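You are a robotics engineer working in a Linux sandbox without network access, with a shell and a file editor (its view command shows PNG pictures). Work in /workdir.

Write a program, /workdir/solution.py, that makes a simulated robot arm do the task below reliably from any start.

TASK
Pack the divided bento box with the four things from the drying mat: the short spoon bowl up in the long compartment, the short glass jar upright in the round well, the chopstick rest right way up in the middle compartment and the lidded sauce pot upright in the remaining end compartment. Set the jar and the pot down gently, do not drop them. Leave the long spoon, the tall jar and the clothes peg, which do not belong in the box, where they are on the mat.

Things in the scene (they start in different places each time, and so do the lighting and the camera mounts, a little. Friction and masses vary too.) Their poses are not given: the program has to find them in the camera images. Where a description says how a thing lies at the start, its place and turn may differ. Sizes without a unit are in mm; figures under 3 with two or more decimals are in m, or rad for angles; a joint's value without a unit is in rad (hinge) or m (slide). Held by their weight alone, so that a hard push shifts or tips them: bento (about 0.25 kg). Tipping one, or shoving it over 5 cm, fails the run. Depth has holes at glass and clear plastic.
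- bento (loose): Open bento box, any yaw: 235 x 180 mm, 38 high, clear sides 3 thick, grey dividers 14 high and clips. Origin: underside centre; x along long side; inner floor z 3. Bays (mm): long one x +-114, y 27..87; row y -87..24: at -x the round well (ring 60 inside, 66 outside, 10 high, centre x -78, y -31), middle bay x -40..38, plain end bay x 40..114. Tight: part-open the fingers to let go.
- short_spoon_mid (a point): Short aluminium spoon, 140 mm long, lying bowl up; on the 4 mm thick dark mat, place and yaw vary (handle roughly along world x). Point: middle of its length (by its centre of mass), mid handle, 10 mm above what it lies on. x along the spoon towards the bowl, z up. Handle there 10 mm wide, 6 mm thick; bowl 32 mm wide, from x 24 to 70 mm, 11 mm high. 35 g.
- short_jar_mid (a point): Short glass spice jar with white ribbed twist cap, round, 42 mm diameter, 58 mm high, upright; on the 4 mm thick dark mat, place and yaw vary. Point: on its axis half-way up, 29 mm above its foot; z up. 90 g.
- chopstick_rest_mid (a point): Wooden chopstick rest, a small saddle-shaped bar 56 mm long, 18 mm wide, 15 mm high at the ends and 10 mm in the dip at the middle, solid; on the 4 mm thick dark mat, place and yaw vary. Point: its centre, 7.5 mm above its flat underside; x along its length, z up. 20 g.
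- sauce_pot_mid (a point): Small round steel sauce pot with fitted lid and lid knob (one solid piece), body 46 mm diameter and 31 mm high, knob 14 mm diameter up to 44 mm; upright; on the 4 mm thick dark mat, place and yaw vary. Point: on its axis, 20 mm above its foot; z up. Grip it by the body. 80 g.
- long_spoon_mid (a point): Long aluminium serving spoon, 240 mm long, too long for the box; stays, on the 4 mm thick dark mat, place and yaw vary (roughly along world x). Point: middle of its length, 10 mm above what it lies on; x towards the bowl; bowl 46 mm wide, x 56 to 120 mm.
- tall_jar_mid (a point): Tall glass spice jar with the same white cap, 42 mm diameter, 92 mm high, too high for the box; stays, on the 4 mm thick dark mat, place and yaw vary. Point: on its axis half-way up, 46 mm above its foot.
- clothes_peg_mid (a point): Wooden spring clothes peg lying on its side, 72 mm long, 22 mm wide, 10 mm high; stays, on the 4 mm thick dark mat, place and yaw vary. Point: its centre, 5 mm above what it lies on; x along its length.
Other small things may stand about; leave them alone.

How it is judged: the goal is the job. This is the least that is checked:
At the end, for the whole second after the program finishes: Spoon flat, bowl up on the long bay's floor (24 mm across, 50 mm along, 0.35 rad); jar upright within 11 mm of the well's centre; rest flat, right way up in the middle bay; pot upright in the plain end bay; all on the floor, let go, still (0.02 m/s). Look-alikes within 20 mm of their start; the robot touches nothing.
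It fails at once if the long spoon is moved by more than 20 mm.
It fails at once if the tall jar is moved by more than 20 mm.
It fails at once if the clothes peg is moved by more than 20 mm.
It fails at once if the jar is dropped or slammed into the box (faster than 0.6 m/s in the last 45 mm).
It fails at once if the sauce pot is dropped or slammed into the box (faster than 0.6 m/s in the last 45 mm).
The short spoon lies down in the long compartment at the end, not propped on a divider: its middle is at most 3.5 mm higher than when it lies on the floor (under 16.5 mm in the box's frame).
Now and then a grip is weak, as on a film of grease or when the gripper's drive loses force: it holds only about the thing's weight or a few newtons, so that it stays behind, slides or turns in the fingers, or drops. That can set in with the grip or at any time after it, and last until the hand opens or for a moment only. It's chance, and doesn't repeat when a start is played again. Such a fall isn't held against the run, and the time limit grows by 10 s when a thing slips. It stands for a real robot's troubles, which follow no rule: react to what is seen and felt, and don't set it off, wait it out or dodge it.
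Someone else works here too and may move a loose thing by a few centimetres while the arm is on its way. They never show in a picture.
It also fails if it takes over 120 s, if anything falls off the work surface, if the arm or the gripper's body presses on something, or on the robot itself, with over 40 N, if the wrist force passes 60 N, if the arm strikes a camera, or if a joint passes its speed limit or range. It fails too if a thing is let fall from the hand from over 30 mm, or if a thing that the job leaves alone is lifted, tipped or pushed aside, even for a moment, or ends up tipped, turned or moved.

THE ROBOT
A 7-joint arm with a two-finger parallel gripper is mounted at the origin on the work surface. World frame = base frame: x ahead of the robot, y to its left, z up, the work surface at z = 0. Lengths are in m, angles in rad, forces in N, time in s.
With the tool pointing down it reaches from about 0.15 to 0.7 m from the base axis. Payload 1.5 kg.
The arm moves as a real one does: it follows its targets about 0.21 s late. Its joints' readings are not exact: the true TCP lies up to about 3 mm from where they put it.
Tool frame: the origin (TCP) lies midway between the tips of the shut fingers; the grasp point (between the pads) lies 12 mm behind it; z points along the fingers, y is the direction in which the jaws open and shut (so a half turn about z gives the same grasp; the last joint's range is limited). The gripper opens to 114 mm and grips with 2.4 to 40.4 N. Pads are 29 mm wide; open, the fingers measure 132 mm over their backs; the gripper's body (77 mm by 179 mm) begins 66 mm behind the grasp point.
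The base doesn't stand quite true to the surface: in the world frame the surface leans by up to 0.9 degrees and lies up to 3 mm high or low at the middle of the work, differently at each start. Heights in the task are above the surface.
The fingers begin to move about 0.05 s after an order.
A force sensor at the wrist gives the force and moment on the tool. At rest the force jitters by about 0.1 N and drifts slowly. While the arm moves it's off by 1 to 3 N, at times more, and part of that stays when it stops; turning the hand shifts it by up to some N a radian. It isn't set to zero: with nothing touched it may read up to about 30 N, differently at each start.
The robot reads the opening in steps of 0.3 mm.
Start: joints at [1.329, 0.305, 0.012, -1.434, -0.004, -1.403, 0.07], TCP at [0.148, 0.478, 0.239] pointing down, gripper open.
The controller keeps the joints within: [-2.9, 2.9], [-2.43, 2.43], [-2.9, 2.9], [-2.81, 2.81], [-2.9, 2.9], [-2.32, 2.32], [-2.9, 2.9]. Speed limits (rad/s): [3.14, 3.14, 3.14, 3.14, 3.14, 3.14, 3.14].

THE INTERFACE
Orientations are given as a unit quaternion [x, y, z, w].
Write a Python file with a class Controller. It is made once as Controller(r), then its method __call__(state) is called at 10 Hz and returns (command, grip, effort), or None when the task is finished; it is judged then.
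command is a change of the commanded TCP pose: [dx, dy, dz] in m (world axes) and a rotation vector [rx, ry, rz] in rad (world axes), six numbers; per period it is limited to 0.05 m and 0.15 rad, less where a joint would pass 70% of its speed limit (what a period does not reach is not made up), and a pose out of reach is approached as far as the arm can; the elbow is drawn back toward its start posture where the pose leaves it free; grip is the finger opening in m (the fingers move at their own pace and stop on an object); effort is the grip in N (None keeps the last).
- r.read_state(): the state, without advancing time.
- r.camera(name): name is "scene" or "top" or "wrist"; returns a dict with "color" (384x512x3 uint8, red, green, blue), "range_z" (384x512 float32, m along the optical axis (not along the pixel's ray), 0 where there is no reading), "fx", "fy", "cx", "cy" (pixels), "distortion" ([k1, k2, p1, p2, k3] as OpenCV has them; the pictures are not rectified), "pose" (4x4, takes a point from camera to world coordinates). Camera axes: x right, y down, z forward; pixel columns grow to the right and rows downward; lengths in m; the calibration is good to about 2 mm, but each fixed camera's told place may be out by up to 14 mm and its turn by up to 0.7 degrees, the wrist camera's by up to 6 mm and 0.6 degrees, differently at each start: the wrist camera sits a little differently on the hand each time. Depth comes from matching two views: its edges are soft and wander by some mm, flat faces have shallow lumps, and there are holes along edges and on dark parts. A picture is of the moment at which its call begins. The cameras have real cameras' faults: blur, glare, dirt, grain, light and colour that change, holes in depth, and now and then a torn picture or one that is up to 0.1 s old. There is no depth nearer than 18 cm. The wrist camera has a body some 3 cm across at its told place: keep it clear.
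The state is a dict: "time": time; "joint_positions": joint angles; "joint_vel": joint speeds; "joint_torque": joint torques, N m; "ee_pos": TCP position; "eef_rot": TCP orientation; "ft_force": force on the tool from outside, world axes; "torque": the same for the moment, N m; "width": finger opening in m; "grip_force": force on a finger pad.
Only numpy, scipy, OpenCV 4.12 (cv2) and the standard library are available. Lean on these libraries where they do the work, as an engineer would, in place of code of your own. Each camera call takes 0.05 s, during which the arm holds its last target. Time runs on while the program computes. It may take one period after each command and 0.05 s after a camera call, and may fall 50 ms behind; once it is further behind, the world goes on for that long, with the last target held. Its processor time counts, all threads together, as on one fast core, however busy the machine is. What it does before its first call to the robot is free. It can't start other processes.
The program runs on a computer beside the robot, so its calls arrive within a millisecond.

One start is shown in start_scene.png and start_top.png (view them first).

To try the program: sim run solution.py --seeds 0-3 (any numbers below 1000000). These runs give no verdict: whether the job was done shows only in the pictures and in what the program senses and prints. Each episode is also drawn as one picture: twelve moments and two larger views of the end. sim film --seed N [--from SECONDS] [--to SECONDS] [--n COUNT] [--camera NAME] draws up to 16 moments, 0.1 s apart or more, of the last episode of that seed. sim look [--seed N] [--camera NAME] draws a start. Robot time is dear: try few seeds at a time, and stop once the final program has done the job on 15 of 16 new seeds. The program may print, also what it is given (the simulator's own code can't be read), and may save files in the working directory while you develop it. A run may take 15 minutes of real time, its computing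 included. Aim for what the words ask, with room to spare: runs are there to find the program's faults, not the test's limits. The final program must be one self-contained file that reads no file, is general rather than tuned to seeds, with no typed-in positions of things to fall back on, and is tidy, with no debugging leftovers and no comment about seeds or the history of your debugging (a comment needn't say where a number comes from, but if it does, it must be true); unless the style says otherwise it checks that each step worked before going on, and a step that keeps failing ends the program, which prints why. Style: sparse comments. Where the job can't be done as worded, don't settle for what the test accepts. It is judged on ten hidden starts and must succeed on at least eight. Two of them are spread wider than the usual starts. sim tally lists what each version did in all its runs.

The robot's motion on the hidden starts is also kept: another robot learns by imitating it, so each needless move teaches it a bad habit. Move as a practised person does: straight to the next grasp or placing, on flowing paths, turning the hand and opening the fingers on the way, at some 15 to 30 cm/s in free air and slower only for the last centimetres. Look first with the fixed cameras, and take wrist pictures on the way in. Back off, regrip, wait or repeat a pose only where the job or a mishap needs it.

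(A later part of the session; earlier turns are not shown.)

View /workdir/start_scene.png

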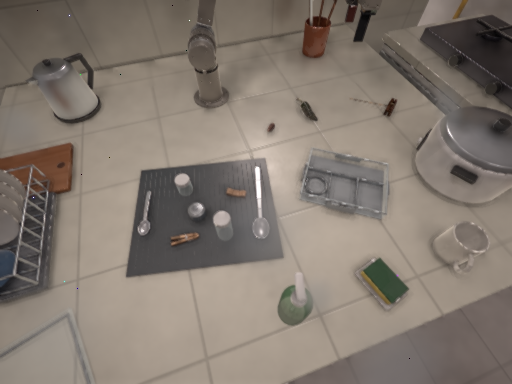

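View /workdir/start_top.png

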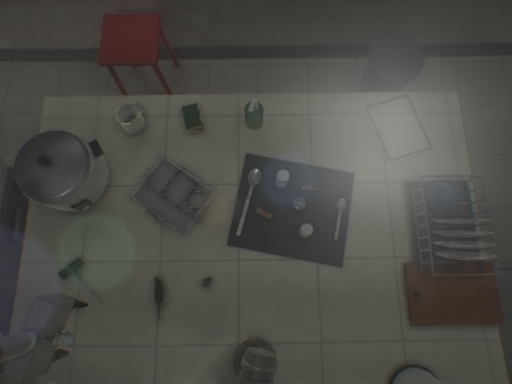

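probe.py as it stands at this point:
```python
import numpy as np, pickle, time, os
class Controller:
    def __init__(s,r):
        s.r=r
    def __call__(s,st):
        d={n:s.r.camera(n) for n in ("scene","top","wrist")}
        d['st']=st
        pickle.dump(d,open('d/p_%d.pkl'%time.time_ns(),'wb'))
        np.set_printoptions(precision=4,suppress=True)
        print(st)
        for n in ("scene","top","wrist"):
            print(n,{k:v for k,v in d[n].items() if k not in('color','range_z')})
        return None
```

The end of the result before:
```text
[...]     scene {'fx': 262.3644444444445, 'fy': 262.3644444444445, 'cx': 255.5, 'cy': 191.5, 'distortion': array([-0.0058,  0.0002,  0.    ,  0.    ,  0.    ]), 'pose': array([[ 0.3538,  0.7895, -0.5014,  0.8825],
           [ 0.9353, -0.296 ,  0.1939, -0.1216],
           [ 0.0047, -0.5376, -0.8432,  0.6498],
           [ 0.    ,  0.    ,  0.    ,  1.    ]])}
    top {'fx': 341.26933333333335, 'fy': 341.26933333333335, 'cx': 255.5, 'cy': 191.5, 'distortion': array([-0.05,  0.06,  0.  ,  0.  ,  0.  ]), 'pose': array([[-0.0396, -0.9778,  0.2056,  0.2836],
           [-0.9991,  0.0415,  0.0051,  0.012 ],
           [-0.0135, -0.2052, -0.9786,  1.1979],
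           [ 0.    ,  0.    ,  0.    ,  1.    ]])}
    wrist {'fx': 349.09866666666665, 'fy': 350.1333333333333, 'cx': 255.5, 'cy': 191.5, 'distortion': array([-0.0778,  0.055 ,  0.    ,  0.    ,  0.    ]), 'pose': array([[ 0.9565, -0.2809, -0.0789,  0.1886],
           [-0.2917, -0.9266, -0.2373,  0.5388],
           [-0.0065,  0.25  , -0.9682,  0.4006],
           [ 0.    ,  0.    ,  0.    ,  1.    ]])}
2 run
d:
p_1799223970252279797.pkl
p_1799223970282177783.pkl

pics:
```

```bash
cd /workdir; sed -i '/print/d;/for n in ("scene","top","wrist"):$/d' probe.py; sim run probe.py --seeds 2-9 | tail -3; ls d pics; i=0; for f in d/p_*; do mv $f d/s$i.pkl; i=$((i+1)); done
cat > v.py <<'E'
import pickle,cv2,numpy as np
def ortho(c,x0=0.1,x1=0.8,y0=-0.5,y1=0.5,res=0.0015,z=0.0,img=None):
    xs=np.arange(x1,x0,-res);ys=np.arange(y1,y0,-res)
    X,Y=np.meshgrid(xs,ys,indexing='ij')
    P=np.stack([X,Y,np.full_like(X,z)],-1).reshape(-1,3)
    T=c['pose'];Q=(P-T[:3,3])@T[:3,:3]
    x=Q[:,0]/Q[:,2];y=Q[:,1]/Q[:,2];r=x*x+y*y;k=c['distortion'];f=1+k[0]*r+k[1]*r*r
    u=(x*f*c['fx']+c['cx']).reshape(X.shape).astype('f4');v=(y*f*c['fy']+c['cy']).reshape(X.shape).astype('f4')
    return cv2.remap(c['color'][...,::-1].copy() if img is None else img,u,v,cv2.INTER_CUBIC if img is None else cv2.INTER_NEAREST)
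def cloud(c):
    K=np.array([[c['fx'],0,c['cx']],[0,c['fy'],c['cy']],[0,0,1]])
    u,v=np.meshgrid(np.arange(512.),np.arange(384.))
    n=cv2.undistortPoints(np.stack([u,v],-1).reshape(-1,1,2),K,c['distortion']).reshape(384,512,2)
    z=c['range_z'];P=np.concatenate([n*z[...,None],z[...,None]],-1)
    return P@c['pose'][:3,:3].T+c['pose'][:3,3]
def hmap(c,lo=-0.02,hi=0.08):
    h=cloud(c)[...,2]
    im=cv2.applyColorMap(np.clip((h-lo)/(hi-lo)*255,0,255).astype('u1'),cv2.COLORMAP_TURBO)
    im[c['range_z']==0]=0
    return im
if __name__=='__main__':
  for g in range(3):
    rows=[]
    for i in range(g*4,min(10,g*4+4)):
        d=pickle.load(open(f'd/s{i}.pkl','rb'))
        rows.append(np.hstack([ortho(d['top'],res=.002),ortho(d['scene'],res=.002),ortho(d['scene'],res=.002,img=hmap(d['scene'])),ortho(d['top'],res=.002,img=hmap(d['top']))]))
    cv2.imwrite(f'pics/o{g}.png',np.vstack(rows))
E
python3 v.py
```

View /workdir/pics/o0.png

View /workdir/pics/o1.png

```text
seed 9: ran (1.45 s)
  peaks (forces smoothed over 0.04 s; joint_speed as a share of its limit): {'wrist_N': 0.21, 'joint_speed': 0.0}
8 run
d:
p_1799223970252279797.pkl
p_1799223970282177783.pkl
p_1799223991373143466.pkl
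p_1799223991463097199.pkl
p_1799223992242408146.pkl
p_1799223992318830896.pkl
p_1799223998877493912.pkl
p_1799223998878318557.pkl
p_1799223998956589596.pkl
p_1799223999512577350.pkl

pics:
```

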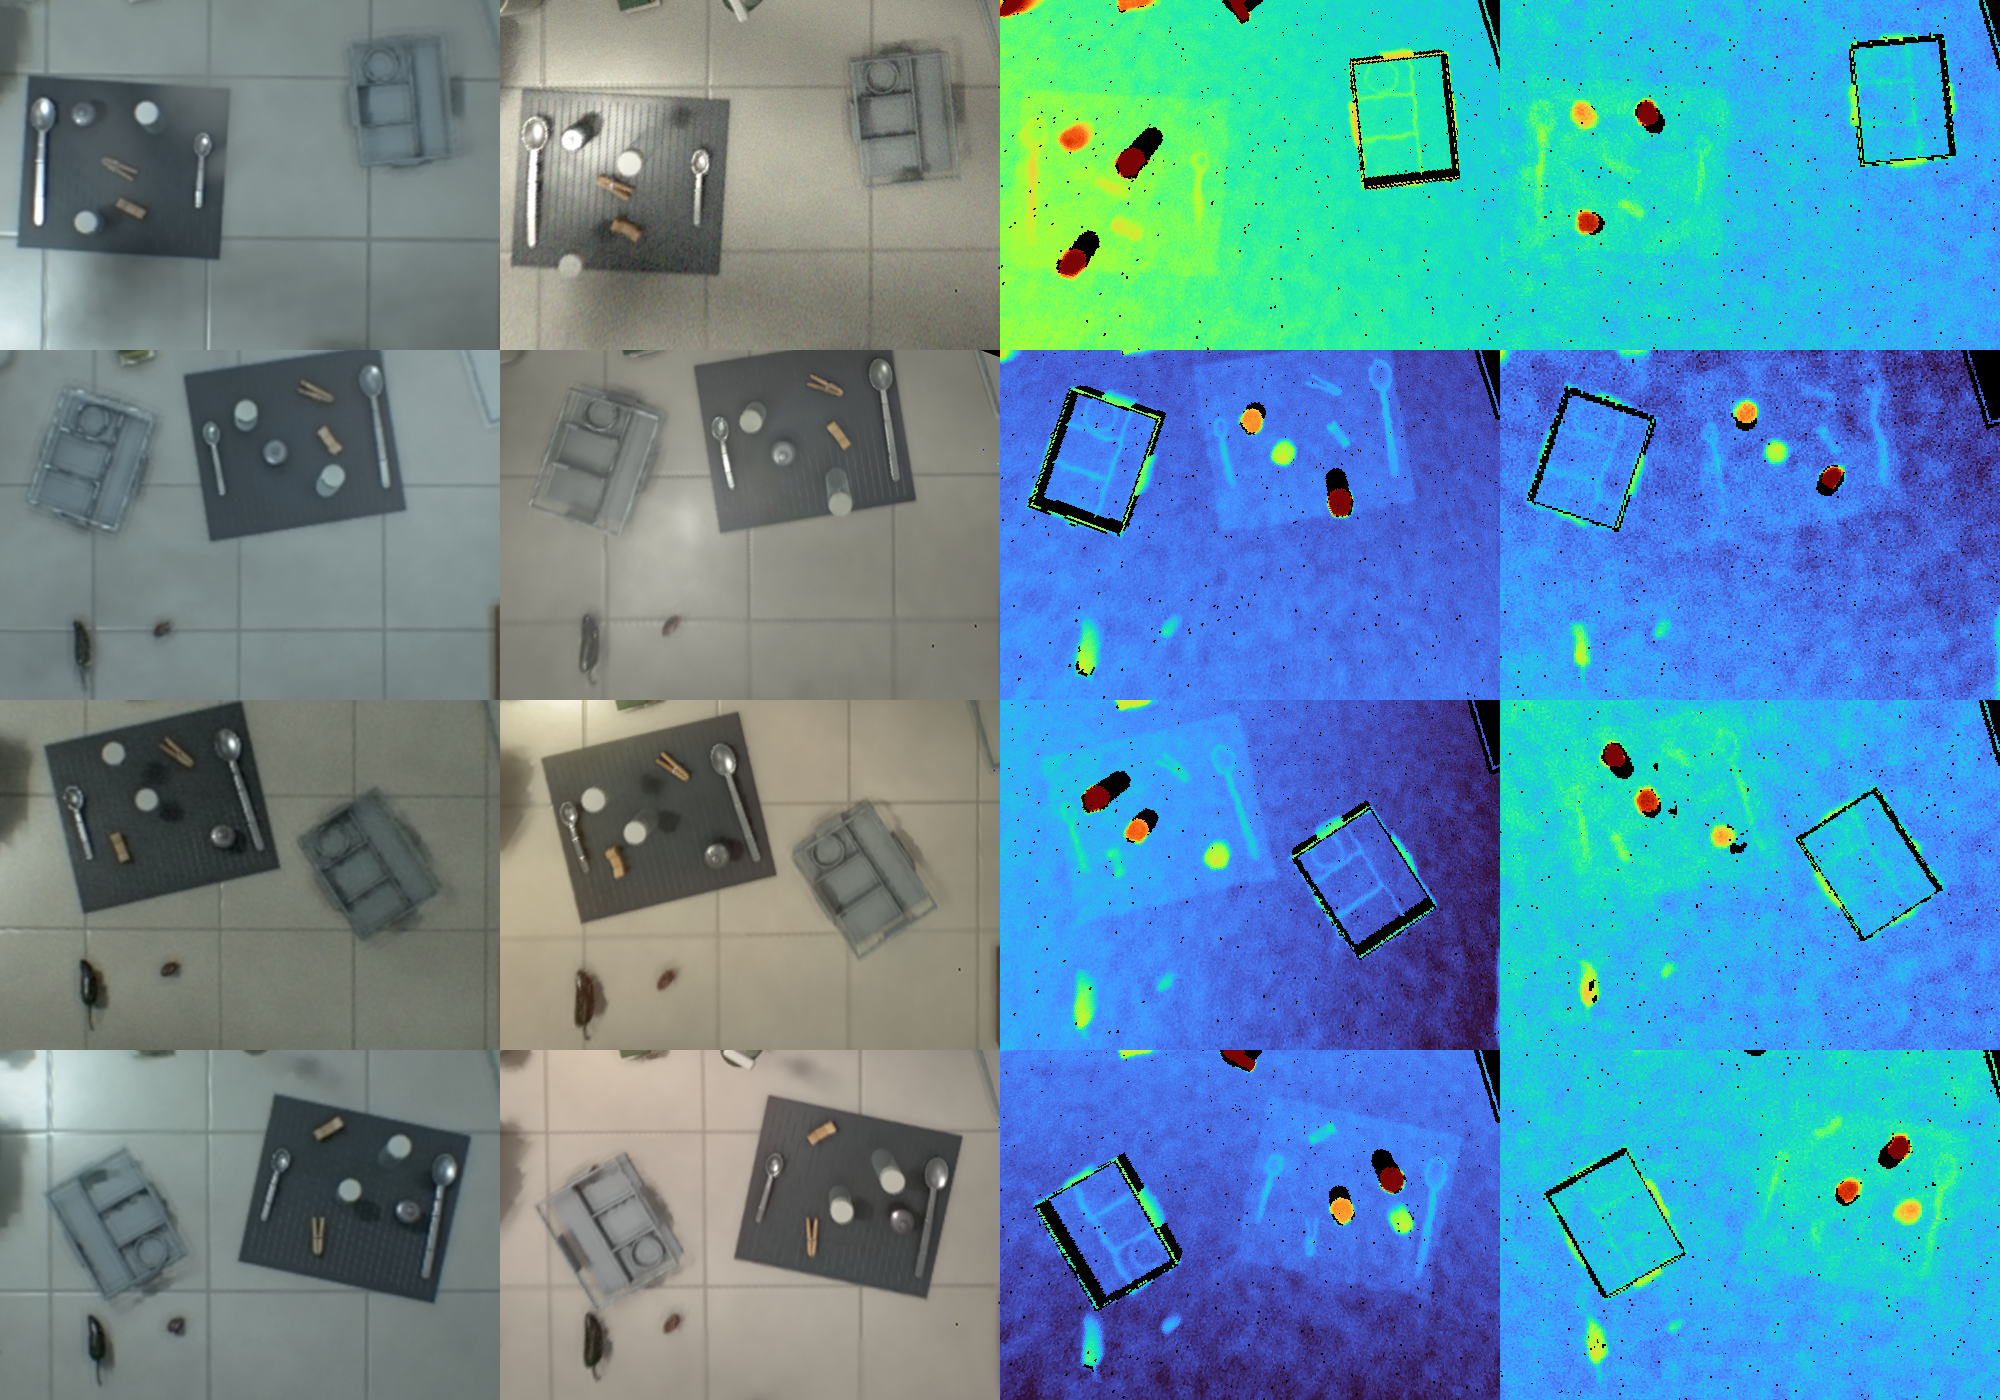

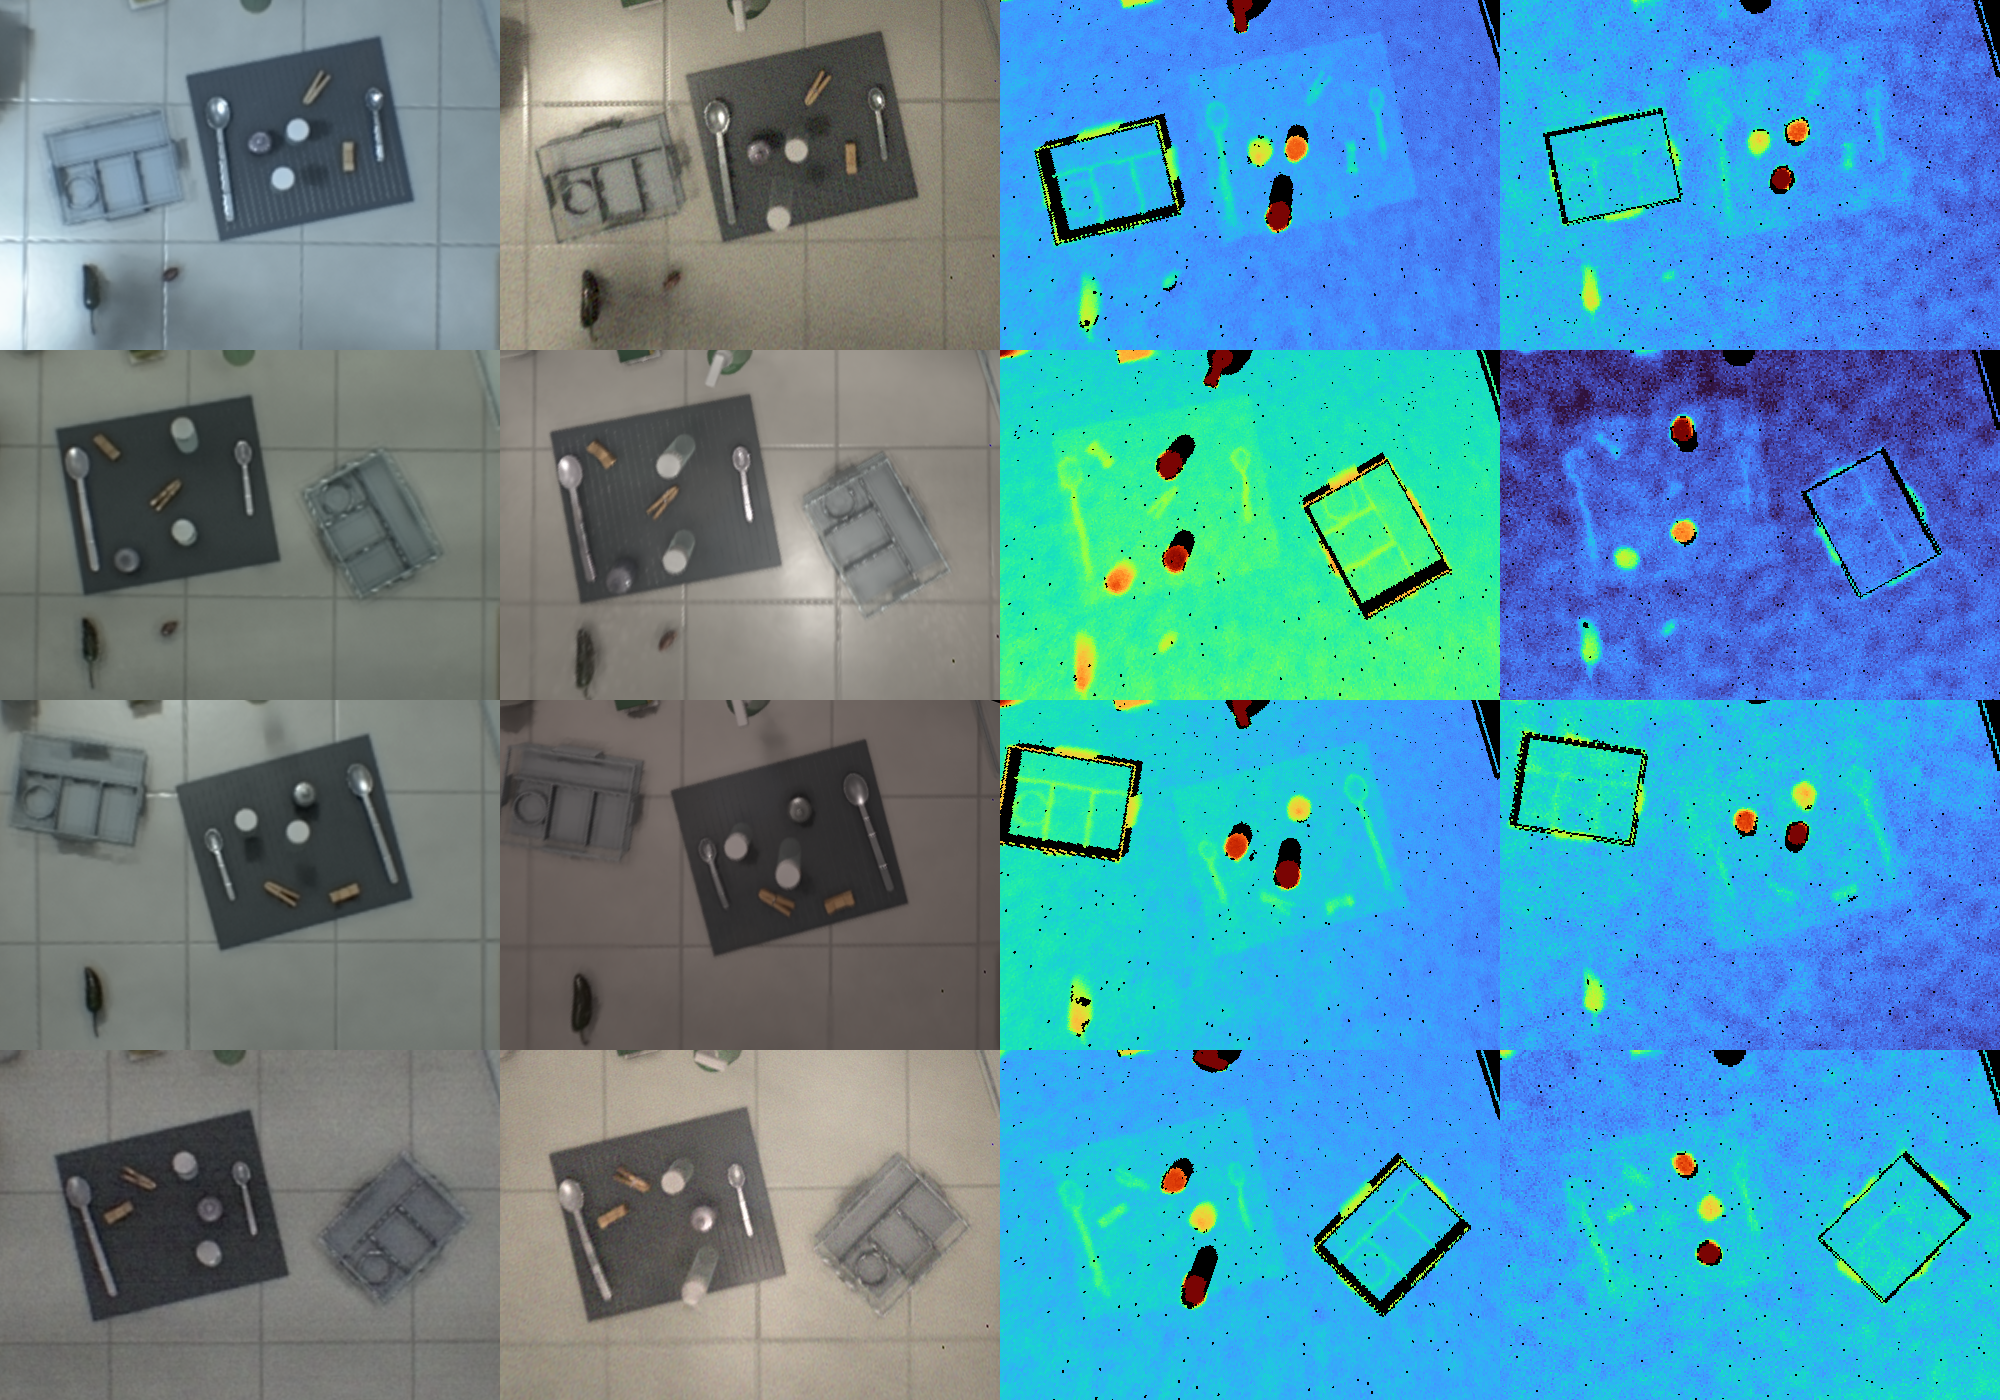

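```bash
cd /workdir; cat > probe2.py <<'E'
import numpy as np, pickle, time
from scipy.spatial.transform import Rotation as R
class Controller:
    def __init__(s,r):
        s.r=r; s.g=s.run(); s.log=[]; s.pics=[]
    def __call__(s,st):
        s.st=st
        return next(s.g,None)
    def go(s,p,yaw,w,n,hold=5):
        Rt=R.from_euler('z',yaw)*R.from_quat([1,0,0,0])
        p0=s.p.copy();R0=s.R; rv=(Rt*R0.inv()).as_rotvec()
        for i in range(1,n+hold+1):
            t=min(1,i/n);a=t*t*(3-2*t)
            q=p0+a*(np.array(p)-p0);Rq=R.from_rotvec(a*rv)*R0
            c=np.r_[q-s.p,(Rq*s.R.inv()).as_rotvec()];s.p=q;s.R=Rq
            s.log.append((s.st,q,Rq.as_quat(),w))
            yield c,w,20
    def snap(s):
        s.pics.append((s.r.read_state(),s.r.camera('wrist'),s.r.read_state()))
    def run(s):
        s.p=s.st['ee_pos'].copy();s.R=R.from_quat(s.st['eef_rot'])
        f={n:s.r.camera(n) for n in ("scene","top")}
        s.snap()
        for p,y,w in [((.5,.25,.2),.5,.114),((.5,.25,.12),0,.06),((.45,.25,.12),-1,.0),((.6,-.3,.2),-1.57,0.03),((.6,-.3,.1),0,.06),((.58,-.3,.06),1.2,.06)]:
            yield from s.go(p,y,w,25)
            s.snap()
        pickle.dump((f,s.log,s.pics),open('d/tour.pkl','wb'))
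E
sim run probe2.py --seeds 0; python3 - <<'E'
import pickle,cv2,numpy as np
from v import *
f,log,pics=pickle.load(open('d/tour.pkl','rb'))
ims=[np.vstack([c['color'][...,::-1],hmap(c,-0.01,0.06)]) for _,c,_ in pics]
ims.append(ims[0]*0)
cv2.imwrite('pics/t.png',np.vstack([np.hstack(ims[:4]),np.hstack(ims[4:])]))
np.set_printoptions(precision=4,suppress=True,linewidth=200)
for st,q,Rq,w in log[:95]: print(round(st['time'],2),q,st['ee_pos']-q,round(st['width'],4),st['ft_force'],st['joint_positions'].round(2))
from scipy.spatial.transform import Rotation as R
for a,c,b in pics:
    Rm=R.from_quat(a['eef_rot']).as_matrix();print(a['time'],b['time'],Rm.T@(c['pose'][:3,3]-a['ee_pos']),(Rm.T@c['pose'][:3,:3]).ravel(),a['joint_positions'].round(2))
E
ls pics .
```

View /workdir/pics/t.png

```text
seed 0: ran (19.75 s)
  peaks (forces smoothed over 0.04 s; joint_speed as a share of its limit): {'wrist_N': 0.91, 'joint_speed': 0.28}
seed 0 drawn, picture: /workdir/pics/film_11_0.png
1 run
0.0 [0.1455 0.4768 0.2363] [-0.0017  0.0011  0.0002] 0.1142 [  7.1602  14.0351 -23.5262] [ 1.33  0.3   0.01 -1.44  0.   -1.4   0.07]
0.25 [0.1503 0.4738 0.2358] [-0.0065  0.0041  0.0007] 0.1142 [  7.1318  13.9233 -23.5423] [ 1.33  0.3   0.01 -1.44  0.   -1.4   0.07]
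0.35 [0.158  0.4688 0.235 ] [-0.0141  0.009   0.0016] 0.1142 [  6.8678  14.4296 -23.3894] [ 1.33  0.3   0.01 -1.44  0.   -1.4   0.07]
0.45 [0.1683 0.4623 0.234 ] [-0.021   0.0144  0.0034] 0.1142 [  7.1229  14.2749 -23.2264] [ 1.33  0.3   0.01 -1.44  0.   -1.4   0.07]
0.55 [0.1809 0.4542 0.2327] [-0.0271  0.0194  0.0052] 0.1142 [  6.8597  14.4787 -24.1243] [ 1.32  0.3   0.   -1.44  0.   -1.4   0.07]
0.65 [0.1955 0.4448 0.2312] [-0.0329  0.0236  0.006 ] 0.1142 [  6.8764  14.9698 -23.3785] [ 1.31  0.3  -0.   -1.45  0.   -1.39  0.06]
0.75 [0.212  0.4343 0.2295] [-0.0388  0.0275  0.0066] 0.1142 [  6.1397  13.5772 -22.9453] [ 1.29  0.29 -0.02 -1.46  0.   -1.39  0.06]
0.85 [0.2299 0.4228 0.2277] [-0.044   0.0309  0.0071] 0.1142 [  7.5285  13.3239 -23.3669] [ 1.27  0.29 -0.03 -1.47  0.01 -1.39  0.05]
0.95 [0.2491 0.4106 0.2257] [-0.0486  0.0339  0.0076] 0.1142 [  7.1369  13.3748 -24.0641] [ 1.25  0.29 -0.04 -1.47  0.01 -1.38  0.05]
1.05 [0.2692 0.3977 0.2236] [-0.0524  0.0365  0.008 ] 0.1142 [  7.7411  14.1262 -23.2404] [ 1.22  0.29 -0.06 -1.48  0.02 -1.37  0.04]
1.15 [0.29   0.3844 0.2215] [-0.0555  0.0386  0.0083] 0.1142 [  8.5317  14.0379 -23.669 ] [ 1.19  0.28 -0.07 -1.49  0.02 -1.37  0.03]
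1.25 [0.3112 0.3708 0.2193] [-0.0578  0.0401  0.0094] 0.1142 [  8.0043  13.9682 -23.6189] [ 1.16  0.28 -0.09 -1.49  0.02 -1.36  0.02]
1.35 [0.3326 0.3571 0.2171] [-0.0592  0.041   0.0113] 0.1142 [  8.1077  14.5478 -24.4614] [ 1.12  0.29 -0.11 -1.49  0.03 -1.36  0.01]
1.45 [0.3538 0.3435 0.215 ] [-0.0604  0.0407  0.0111] 0.1142 [  8.7205  12.6728 -23.3883] [ 1.08  0.29 -0.12 -1.49  0.03 -1.35  0.  ]
1.55 [0.3746 0.3302 0.2128] [-0.0613  0.0392  0.0098] 0.1142 [  8.744   13.9053 -23.4221] [ 1.04  0.3  -0.14 -1.49  0.04 -1.35 -0.01]
1.65 [0.3948 0.3173 0.2108] [-0.0604  0.0387  0.0096] 0.1142 [  9.5307  14.0179 -22.5691] [ 1.    0.31 -0.15 -1.48  0.05 -1.35 -0.02]
1.75 [0.4139 0.3051 0.2088] [-0.0587  0.0375  0.0094] 0.1142 [  9.4277  13.8016 -23.7952] [ 0.96  0.33 -0.17 -1.47  0.05 -1.35 -0.03]
1.85 [0.4319 0.2936 0.207 ] [-0.0562  0.0358  0.0092] 0.1142 [ 10.2787  12.6971 -23.9543] [ 0.92  0.35 -0.17 -1.45  0.06 -1.35 -0.03]
1.95 [0.4483 0.2831 0.2053] [-0.0525  0.0338  0.0089] 0.1142 [ 11.0738  12.6768 -23.9716] [ 0.87  0.36 -0.18 -1.44  0.06 -1.35 -0.04]
2.05 [0.463  0.2737 0.2038] [-0.0482  0.031   0.0085] 0.1142 [ 11.1931  12.732  -23.3465] [ 0.83  0.38 -0.19 -1.41  0.07 -1.35 -0.04]
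2.15 [0.4756 0.2656 0.2025] [-0.043   0.0276  0.008 ] 0.1142 [  9.7543  12.9716 -23.9382] [ 0.79  0.4  -0.19 -1.39  0.07 -1.35 -0.05]
2.25 [0.4858 0.2591 0.2014] [-0.0369  0.0233  0.0074] 0.1142 [ 10.8142  12.2481 -22.8584] [ 0.76  0.42 -0.19 -1.37  0.08 -1.35 -0.05]
2.35 [0.4935 0.2541 0.2007] [-0.0296  0.0179  0.0068] 0.1142 [ 10.6588  12.2604 -23.836 ] [ 0.72  0.44 -0.19 -1.35  0.08 -1.36 -0.05]
2.45 [0.4983 0.2511 0.2002] [-0.021   0.0112  0.0062] 0.1142 [ 10.4745  12.5561 -23.7461] [ 0.69  0.45 -0.19 -1.33  0.08 -1.36 -0.04]
2.55 [0.5  0.25 0.2 ] [-0.0121  0.0062  0.005 ] 0.1142 [ 10.7722  11.5873 -23.5141] [ 0.67  0.47 -0.19 -1.31  0.08 -1.37 -0.04]
2.65 [0.5  0.25 0.2 ] [-0.0049  0.0034  0.0036] 0.1142 [ 11.1757  11.7113 -23.5195] [ 0.65  0.48 -0.18 -1.29  0.08 -1.37 -0.04]
2.75 [0.5  0.25 0.2 ] [-0.0003  0.0014  0.0027] 0.1142 [ 11.0207  12.095  -23.9685] [ 0.64  0.49 -0.17 -1.28  0.08 -1.37 -0.03]
2.85 [0.5  0.25 0.2 ] [0.002  0.0006 0.0023] 0.1142 [ 10.7863  11.4822 -23.4344] [ 0.63  0.49 -0.16 -1.28  0.07 -1.37 -0.03]
2.95 [0.5  0.25 0.2 ] [0.0029 0.0004 0.0021] 0.1142 [ 10.8275  11.8292 -23.4193] [ 0.62  0.49 -0.16 -1.28  0.07 -1.37 -0.03]
3.05 [0.5  0.25 0.2 ] [0.0033 0.0006 0.0017] 0.1142 [ 10.787   11.6491 -23.4635] [ 0.62  0.49 -0.15 -1.28  0.07 -1.37 -0.02]
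3.15 [0.5    0.25   0.1996] [0.0034 0.0012 0.0018] 0.1142 [ 10.9037  11.6931 -23.8131] [ 0.61  0.49 -0.14 -1.28  0.06 -1.37 -0.02]
3.3 [0.5    0.25   0.1985] [0.0033 0.0027 0.0023] 0.1115 [ 10.6092  12.0422 -23.6289] [ 0.61  0.49 -0.13 -1.28  0.06 -1.37 -0.02]
3.4 [0.5    0.25   0.1968] [0.0042 0.0016 0.004 ] 0.1017 [ 10.5887  11.5948 -23.3823] [ 0.6   0.49 -0.13 -1.28  0.05 -1.37 -0.02]
3.5 [0.5    0.25   0.1945] [0.0045 0.001  0.0061] 0.0905 [ 10.8074  11.9737 -23.6057] [ 0.6   0.49 -0.12 -1.28  0.05 -1.37 -0.01]
3.6 [0.5    0.25   0.1917] [0.0043 0.0004 0.0081] 0.0793 [ 10.5137  11.8153 -23.8031] [ 0.6   0.49 -0.12 -1.29  0.05 -1.37 -0.  ]
3.7 [0.5    0.25   0.1884] [0.0042 0.     0.0099] 0.0681 [ 10.7711  11.5617 -23.3455] [ 0.59  0.49 -0.11 -1.29  0.05 -1.37  0.01]
3.8 [0.5    0.25   0.1847] [ 0.0041 -0.0001  0.0115] 0.0612 [ 11.0585  11.4349 -23.2916] [ 0.59  0.49 -0.11 -1.3   0.05 -1.36  0.03]
3.9 [0.5    0.25   0.1807] [ 0.004  -0.0002  0.0133] 0.0602 [ 11.0698  11.2675 -23.8549] [ 0.59  0.49 -0.11 -1.3   0.05 -1.35  0.04]
4.0 [0.5    0.25   0.1764] [ 0.004  -0.0002  0.0152] 0.0599 [ 10.5542  11.7356 -23.5135] [ 0.59  0.49 -0.11 -1.31  0.05 -1.34  0.06]
4.1 [0.5    0.25   0.1718] [ 0.0039 -0.0002  0.0171] 0.0599 [ 11.1914  11.0439 -23.4006] [ 0.59  0.49 -0.11 -1.32  0.05 -1.34  0.09]
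4.2 [0.5    0.25   0.1672] [ 0.0041 -0.0002  0.0183] 0.0599 [ 11.5352  10.8137 -22.884 ] [ 0.59  0.49 -0.11 -1.32  0.05 -1.33  0.11]
4.3 [0.5    0.25   0.1624] [ 0.0041 -0.0004  0.018 ] 0.0599 [ 11.3677  10.8742 -23.1441] [ 0.59  0.49 -0.11 -1.33  0.05 -1.32  0.14]
4.4 [0.5    0.25   0.1576] [ 0.0041 -0.0006  0.0175] 0.0599 [ 10.802   11.1175 -23.3475] [ 0.59  0.5  -0.11 -1.34  0.05 -1.31  0.16]
4.5 [0.5    0.25   0.1528] [ 0.0041 -0.0004  0.017 ] 0.0599 [ 11.4118  10.8135 -23.7185] [ 0.59  0.5  -0.11 -1.35  0.05 -1.29  0.19]
4.6 [0.5    0.25   0.1482] [ 0.0039 -0.0001  0.0166] 0.0599 [ 11.7022  10.9417 -23.486 ] [ 0.59  0.5  -0.11 -1.36  0.05 -1.28  0.22]
4.7 [0.5    0.25   0.1436] [0.0039 0.     0.0162] 0.0599 [ 11.2626   9.9833 -23.2618] [ 0.59  0.51 -0.11 -1.36  0.05 -1.27  0.25]
4.8 [0.5    0.25   0.1393] [ 0.0039 -0.0002  0.0157] 0.0599 [ 11.3228  10.0758 -23.7747] [ 0.59  0.51 -0.11 -1.37  0.05 -1.26  0.28]
4.9 [0.5    0.25   0.1353] [ 0.0039 -0.0001  0.0151] 0.0599 [ 11.8419   9.8528 -23.2683] [ 0.59  0.52 -0.11 -1.38  0.05 -1.25  0.31]
5.0 [0.5    0.25   0.1316] [ 0.0038 -0.0001  0.0144] 0.0599 [ 11.9426   9.6851 -23.3894] [ 0.59  0.52 -0.11 -1.39  0.05 -1.24  0.33]
5.1 [0.5    0.25   0.1283] [ 0.0038 -0.0001  0.0134] 0.0599 [ 11.0781   9.9272 -24.0052] [ 0.59  0.52 -0.11 -1.39  0.05 -1.23  0.36]
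5.2 [0.5    0.25   0.1255] [ 0.0038 -0.0001  0.0123] 0.0599 [ 11.6675   9.1579 -23.8823] [ 0.6   0.53 -0.11 -1.4   0.05 -1.22  0.39]
5.3 [0.5    0.25   0.1232] [ 0.0039 -0.0002  0.0109] 0.0599 [ 12.0524   9.3945 -23.7403] [ 0.6   0.53 -0.11 -1.4   0.05 -1.21  0.41]
5.4 [0.5    0.25   0.1215] [ 0.0039 -0.0004  0.0095] 0.0599 [ 11.4043   9.8187 -24.0131] [ 0.6   0.53 -0.11 -1.41  0.05 -1.2   0.43]
5.5 [0.5    0.25   0.1204] [ 0.0038 -0.0005  0.0078] 0.0599 [ 11.4102   8.9665 -23.5068] [ 0.6   0.53 -0.11 -1.41  0.05 -1.2   0.45]
5.6 [0.5  0.25 0.12] [0.0036 0.     0.0059] 0.0599 [ 11.5126   9.3564 -23.368 ] [ 0.59  0.54 -0.11 -1.42  0.05 -1.19  0.46]
5.7 [0.5  0.25 0.12] [0.0036 0.0002 0.0041] 0.0599 [ 11.6764   9.1303 -23.3607] [ 0.59  0.54 -0.11 -1.42  0.05 -1.19  0.47]
5.8 [0.5  0.25 0.12] [0.0036 0.0001 0.003 ] 0.0599 [ 11.8446   9.2273 -23.4786] [ 0.59  0.54 -0.1  -1.42  0.05 -1.19  0.48]
5.9 [0.5  0.25 0.12] [ 0.0037 -0.      0.0023] 0.0599 [ 11.796    8.9598 -23.2719] [ 0.59  0.54 -0.1  -1.42  0.05 -1.18  0.49]
6.0 [0.5  0.25 0.12] [ 0.0037 -0.0002  0.0017] 0.0599 [ 12.0481   9.2905 -23.2492] [ 0.58  0.54 -0.09 -1.42  0.04 -1.18  0.49]
6.1 [0.5  0.25 0.12] [ 0.0037 -0.0003  0.0012] 0.0599 [ 11.8153   9.4299 -23.3791] [ 0.58  0.54 -0.09 -1.43  0.04 -1.18  0.49]
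6.2 [0.4998 0.25   0.12  ] [ 0.0039 -0.0004  0.0007] 0.0599 [ 11.784    9.2119 -23.3835] [ 0.58  0.54 -0.08 -1.43  0.04 -1.18  0.49]
6.35 [0.4991 0.25   0.12  ] [ 0.0045 -0.0004  0.0001] 0.0576 [ 11.7675   9.2426 -23.3133] [ 0.57  0.54 -0.08 -1.43  0.04 -1.18  0.5 ]
6.45 [0.498 0.25  0.12 ] [ 0.0054 -0.0004 -0.0001] 0.0477 [ 11.7155   9.2582 -23.5883] [ 0.57  0.54 -0.08 -1.43  0.03 -1.18  0.5 ]
6.55 [0.4966 0.25   0.12  ] [ 0.0066 -0.0004  0.0005] 0.0365 [ 11.4932   8.8368 -23.5514] [ 0.57  0.53 -0.07 -1.43  0.03 -1.18  0.51]
6.65 [0.4948 0.25   0.12  ] [ 0.0079 -0.0004  0.0012] 0.0253 [ 11.9868   9.0653 -23.6134] [ 0.57  0.53 -0.07 -1.43  0.03 -1.18  0.52]
6.75 [0.4927 0.25   0.12  ] [ 0.0092 -0.0009  0.0016] 0.0141 [ 11.916    8.7847 -23.3454] [ 0.57  0.53 -0.07 -1.43  0.03 -1.18  0.54]
6.85 [0.4904 0.25   0.12  ] [ 0.0101 -0.0005  0.0017] 0.0033 [ 12.362    8.6707 -23.1017] [ 0.57  0.53 -0.07 -1.44  0.03 -1.18  0.57]
6.95 [0.4879 0.25   0.12  ] [0.0106 0.0001 0.0018] 0.0003 [ 11.5882   8.7167 -23.1814] [ 0.58  0.52 -0.08 -1.44  0.04 -1.18  0.61]
7.05 [0.4852 0.25   0.12  ] [0.0113 0.0001 0.0019] 0.0003 [ 11.9241   7.9284 -23.1528] [ 0.58  0.52 -0.08 -1.45  0.04 -1.18  0.65]
7.15 [0.4824 0.25   0.12  ] [0.0118 0.0001 0.0019] 0.0003 [ 12.1148   8.4558 -22.9202] [ 0.59  0.52 -0.09 -1.45  0.04 -1.17  0.69]
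7.25 [0.4795 0.25   0.12  ] [0.0123 0.0001 0.0019] 0.0003 [ 11.6352   8.0141 -24.0042] [ 0.6   0.52 -0.1  -1.46  0.05 -1.17  0.74]
7.35 [0.4765 0.25   0.12  ] [0.0126 0.0001 0.0019] 0.0003 [ 12.266    7.5013 -23.0383] [ 0.61  0.51 -0.1  -1.47  0.05 -1.17  0.79]
7.45 [0.4735 0.25   0.12  ] [0.0128 0.0001 0.0019] 0.0003 [ 11.5225   7.7933 -23.4676] [ 0.61  0.51 -0.11 -1.47  0.05 -1.17  0.85]
7.55 [0.4705 0.25   0.12  ] [0.0129 0.0001 0.002 ] 0.0003 [ 12.0391   7.0706 -23.6071] [ 0.62  0.5  -0.12 -1.48  0.06 -1.16  0.91]
7.65 [0.4676 0.25   0.12  ] [0.0128 0.0002 0.0019] 0.0003 [ 11.0434   6.2854 -23.627 ] [ 0.63  0.5  -0.13 -1.49  0.06 -1.16  0.97]
7.75 [0.4648 0.25   0.12  ] [0.0127 0.0002 0.002 ] 0.0003 [ 10.8786   6.3929 -23.2875] [ 0.64  0.5  -0.14 -1.49  0.07 -1.16  1.02]
7.85 [0.4621 0.25   0.12  ] [0.0124 0.0002 0.002 ] 0.0003 [ 11.5682   6.0526 -23.2974] [ 0.65  0.49 -0.15 -1.5   0.07 -1.16  1.08]
7.95 [0.4596 0.25   0.12  ] [0.012  0.0002 0.002 ] 0.0003 [ 10.8262   5.8615 -23.2377] [ 0.66  0.49 -0.15 -1.51  0.07 -1.15  1.14]
8.05 [0.4573 0.25   0.12  ] [0.0116 0.0002 0.002 ] 0.0003 [ 10.7621   5.7596 -23.9553] [ 0.66  0.49 -0.16 -1.51  0.08 -1.15  1.2 ]
8.15 [0.4552 0.25   0.12  ] [0.0109 0.0002 0.002 ] 0.0003 [ 10.1567   4.8232 -23.5596] [ 0.67  0.48 -0.17 -1.52  0.08 -1.15  1.25]
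8.25 [0.4534 0.25   0.12  ] [0.0102 0.0002 0.002 ] 0.0003 [ 10.6766   4.5434 -23.4606] [ 0.68  0.48 -0.17 -1.53  0.08 -1.15  1.3 ]
8.35 [0.452 0.25  0.12 ] [0.0093 0.0002 0.002 ] 0.0003 [  9.9094   4.1412 -23.0921] [ 0.68  0.48 -0.17 -1.53  0.08 -1.15  1.35]
8.45 [0.4509 0.25   0.12  ] [0.0084 0.0002 0.002 ] 0.0003 [  9.7379   4.5282 -23.2649] [ 0.69  0.47 -0.18 -1.54  0.08 -1.14  1.39]
8.55 [0.4502 0.25   0.12  ] [0.0073 0.0002 0.0021] 0.0003 [ 10.1073   4.2809 -23.6681] [ 0.69  0.47 -0.18 -1.54  0.09 -1.14  1.42]
8.65 [0.45 0.25 0.12] [0.0061 0.0002 0.0021] 0.0003 [  9.8808   3.6412 -23.893 ] [ 0.69  0.47 -0.18 -1.55  0.09 -1.14  1.45]
8.75 [0.45 0.25 0.12] [ 0.0051 -0.0002  0.0021] 0.0003 [ 10.1623   4.4139 -23.4783] [ 0.69  0.47 -0.18 -1.55  0.09 -1.14  1.48]
8.85 [0.45 0.25 0.12] [ 0.0047 -0.0009  0.0023] 0.0003 [  9.6449   4.1844 -23.7045] [ 0.69  0.46 -0.18 -1.55  0.08 -1.14  1.49]
8.95 [0.45 0.25 0.12] [ 0.0039 -0.0001  0.0022] 0.0003 [  9.1222   4.0927 -23.5806] [ 0.69  0.46 -0.17 -1.55  0.08 -1.14  1.5 ]
9.05 [0.45 0.25 0.12] [0.0036 0.0002 0.0021] 0.0003 [  9.5772   3.9135 -23.5178] [ 0.69  0.46 -0.17 -1.55  0.08 -1.14  1.51]
9.15 [0.45 0.25 0.12] [0.0036 0.0002 0.0021] 0.0003 [  9.6982   4.0295 -23.4801] [ 0.68  0.46 -0.16 -1.56  0.07 -1.14  1.51]
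9.25 [0.4507 0.2474 0.1204] [0.003  0.0026 0.0017] 0.0003 [  9.6296   4.0908 -23.3808] [ 0.68  0.46 -0.15 -1.56  0.07 -1.14  1.51]
9.4 [0.4527 0.24   0.1215] [0.0011 0.0099 0.0006] 0.003 [  9.6897   4.1385 -23.4081] [ 0.67  0.46 -0.15 -1.56  0.07 -1.14  1.52]
9.5 [0.456  0.2281 0.1232] [-0.0019  0.0207 -0.001 ] 0.0128 [  9.4432   4.4178 -23.5573] [ 0.67  0.45 -0.14 -1.56  0.07 -1.14  1.52]
9.6 [0.4603 0.2123 0.1255] [-0.0052  0.0329 -0.0028] 0.0237 [ 10.1631   4.177  -22.8433] [ 0.66  0.45 -0.14 -1.56  0.06 -1.14  1.52]
9.7 [0.4656 0.1928 0.1283] [-0.0081  0.0448 -0.0045] 0.0293 [  9.7236   4.6445 -23.6817] [ 0.64  0.45 -0.14 -1.57  0.06 -1.14  1.51]
0.1 0.15 [ 0.0709  0.0243 -0.1644] [ 0.0002 -0.9688 -0.2477  1.      0.0004 -0.0009  0.001  -0.2477  0.9688] [ 1.33  0.3   0.01 -1.44  0.   -1.4   0.07]
3.15 3.2 [ 0.0709  0.0243 -0.1644] [ 0.0002 -0.9688 -0.2477  1.      0.0004 -0.0009  0.001  -0.2477  0.9688] [ 0.61  0.49 -0.14 -1.28  0.06 -1.37 -0.02]
6.2 6.25 [ 0.0709  0.0243 -0.1644] [ 0.0002 -0.9688 -0.2477  1.      0.0004 -0.0009  0.001  -0.2477  0.9688] [ 0.58  0.54 -0.08 -1.43  0.04 -1.18  0.49]
9.25 9.3 [ 0.0708  0.0243 -0.1644] [ 0.0002 -0.9688 -0.2477  1.      0.0004 -0.0009  0.001  -0.2477  0.9688] [ 0.68  0.46 -0.15 -1.56  0.07 -1.14  1.51]
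12.3 12.35 [ 0.0709  0.0243 -0.1644] [ 0.0002 -0.9688 -0.2477  1.      0.0004 -0.0009  0.001  -0.2477  0.9688] [-0.39  0.77 -0.06 -0.79  0.03 -1.58  1.15]
15.35 15.4 [ 0.0709  0.0243 -0.1644] [ 0.0002 -0.9688 -0.2477  1.      0.0004 -0.0009  0.0009 -0.2477  0.9688] [-0.52  0.76  0.22 -1.07 -0.16 -1.32 -0.32]
18.4 18.45 [ 0.0709  0.0243 -0.1644] [ 0.0002 -0.9688 -0.2477  1.      0.0004 -0.0009  0.001  -0.2477  0.9688] [-0.57  0.74  0.26 -1.22 -0.19 -1.2  -1.5 ]
.:
d
pics
probe.py
probe2.py
start_scene.png
start_top.png
v.py

pics:
film_11_0.png
o0.png
o1.png
o2.png
t.png
```

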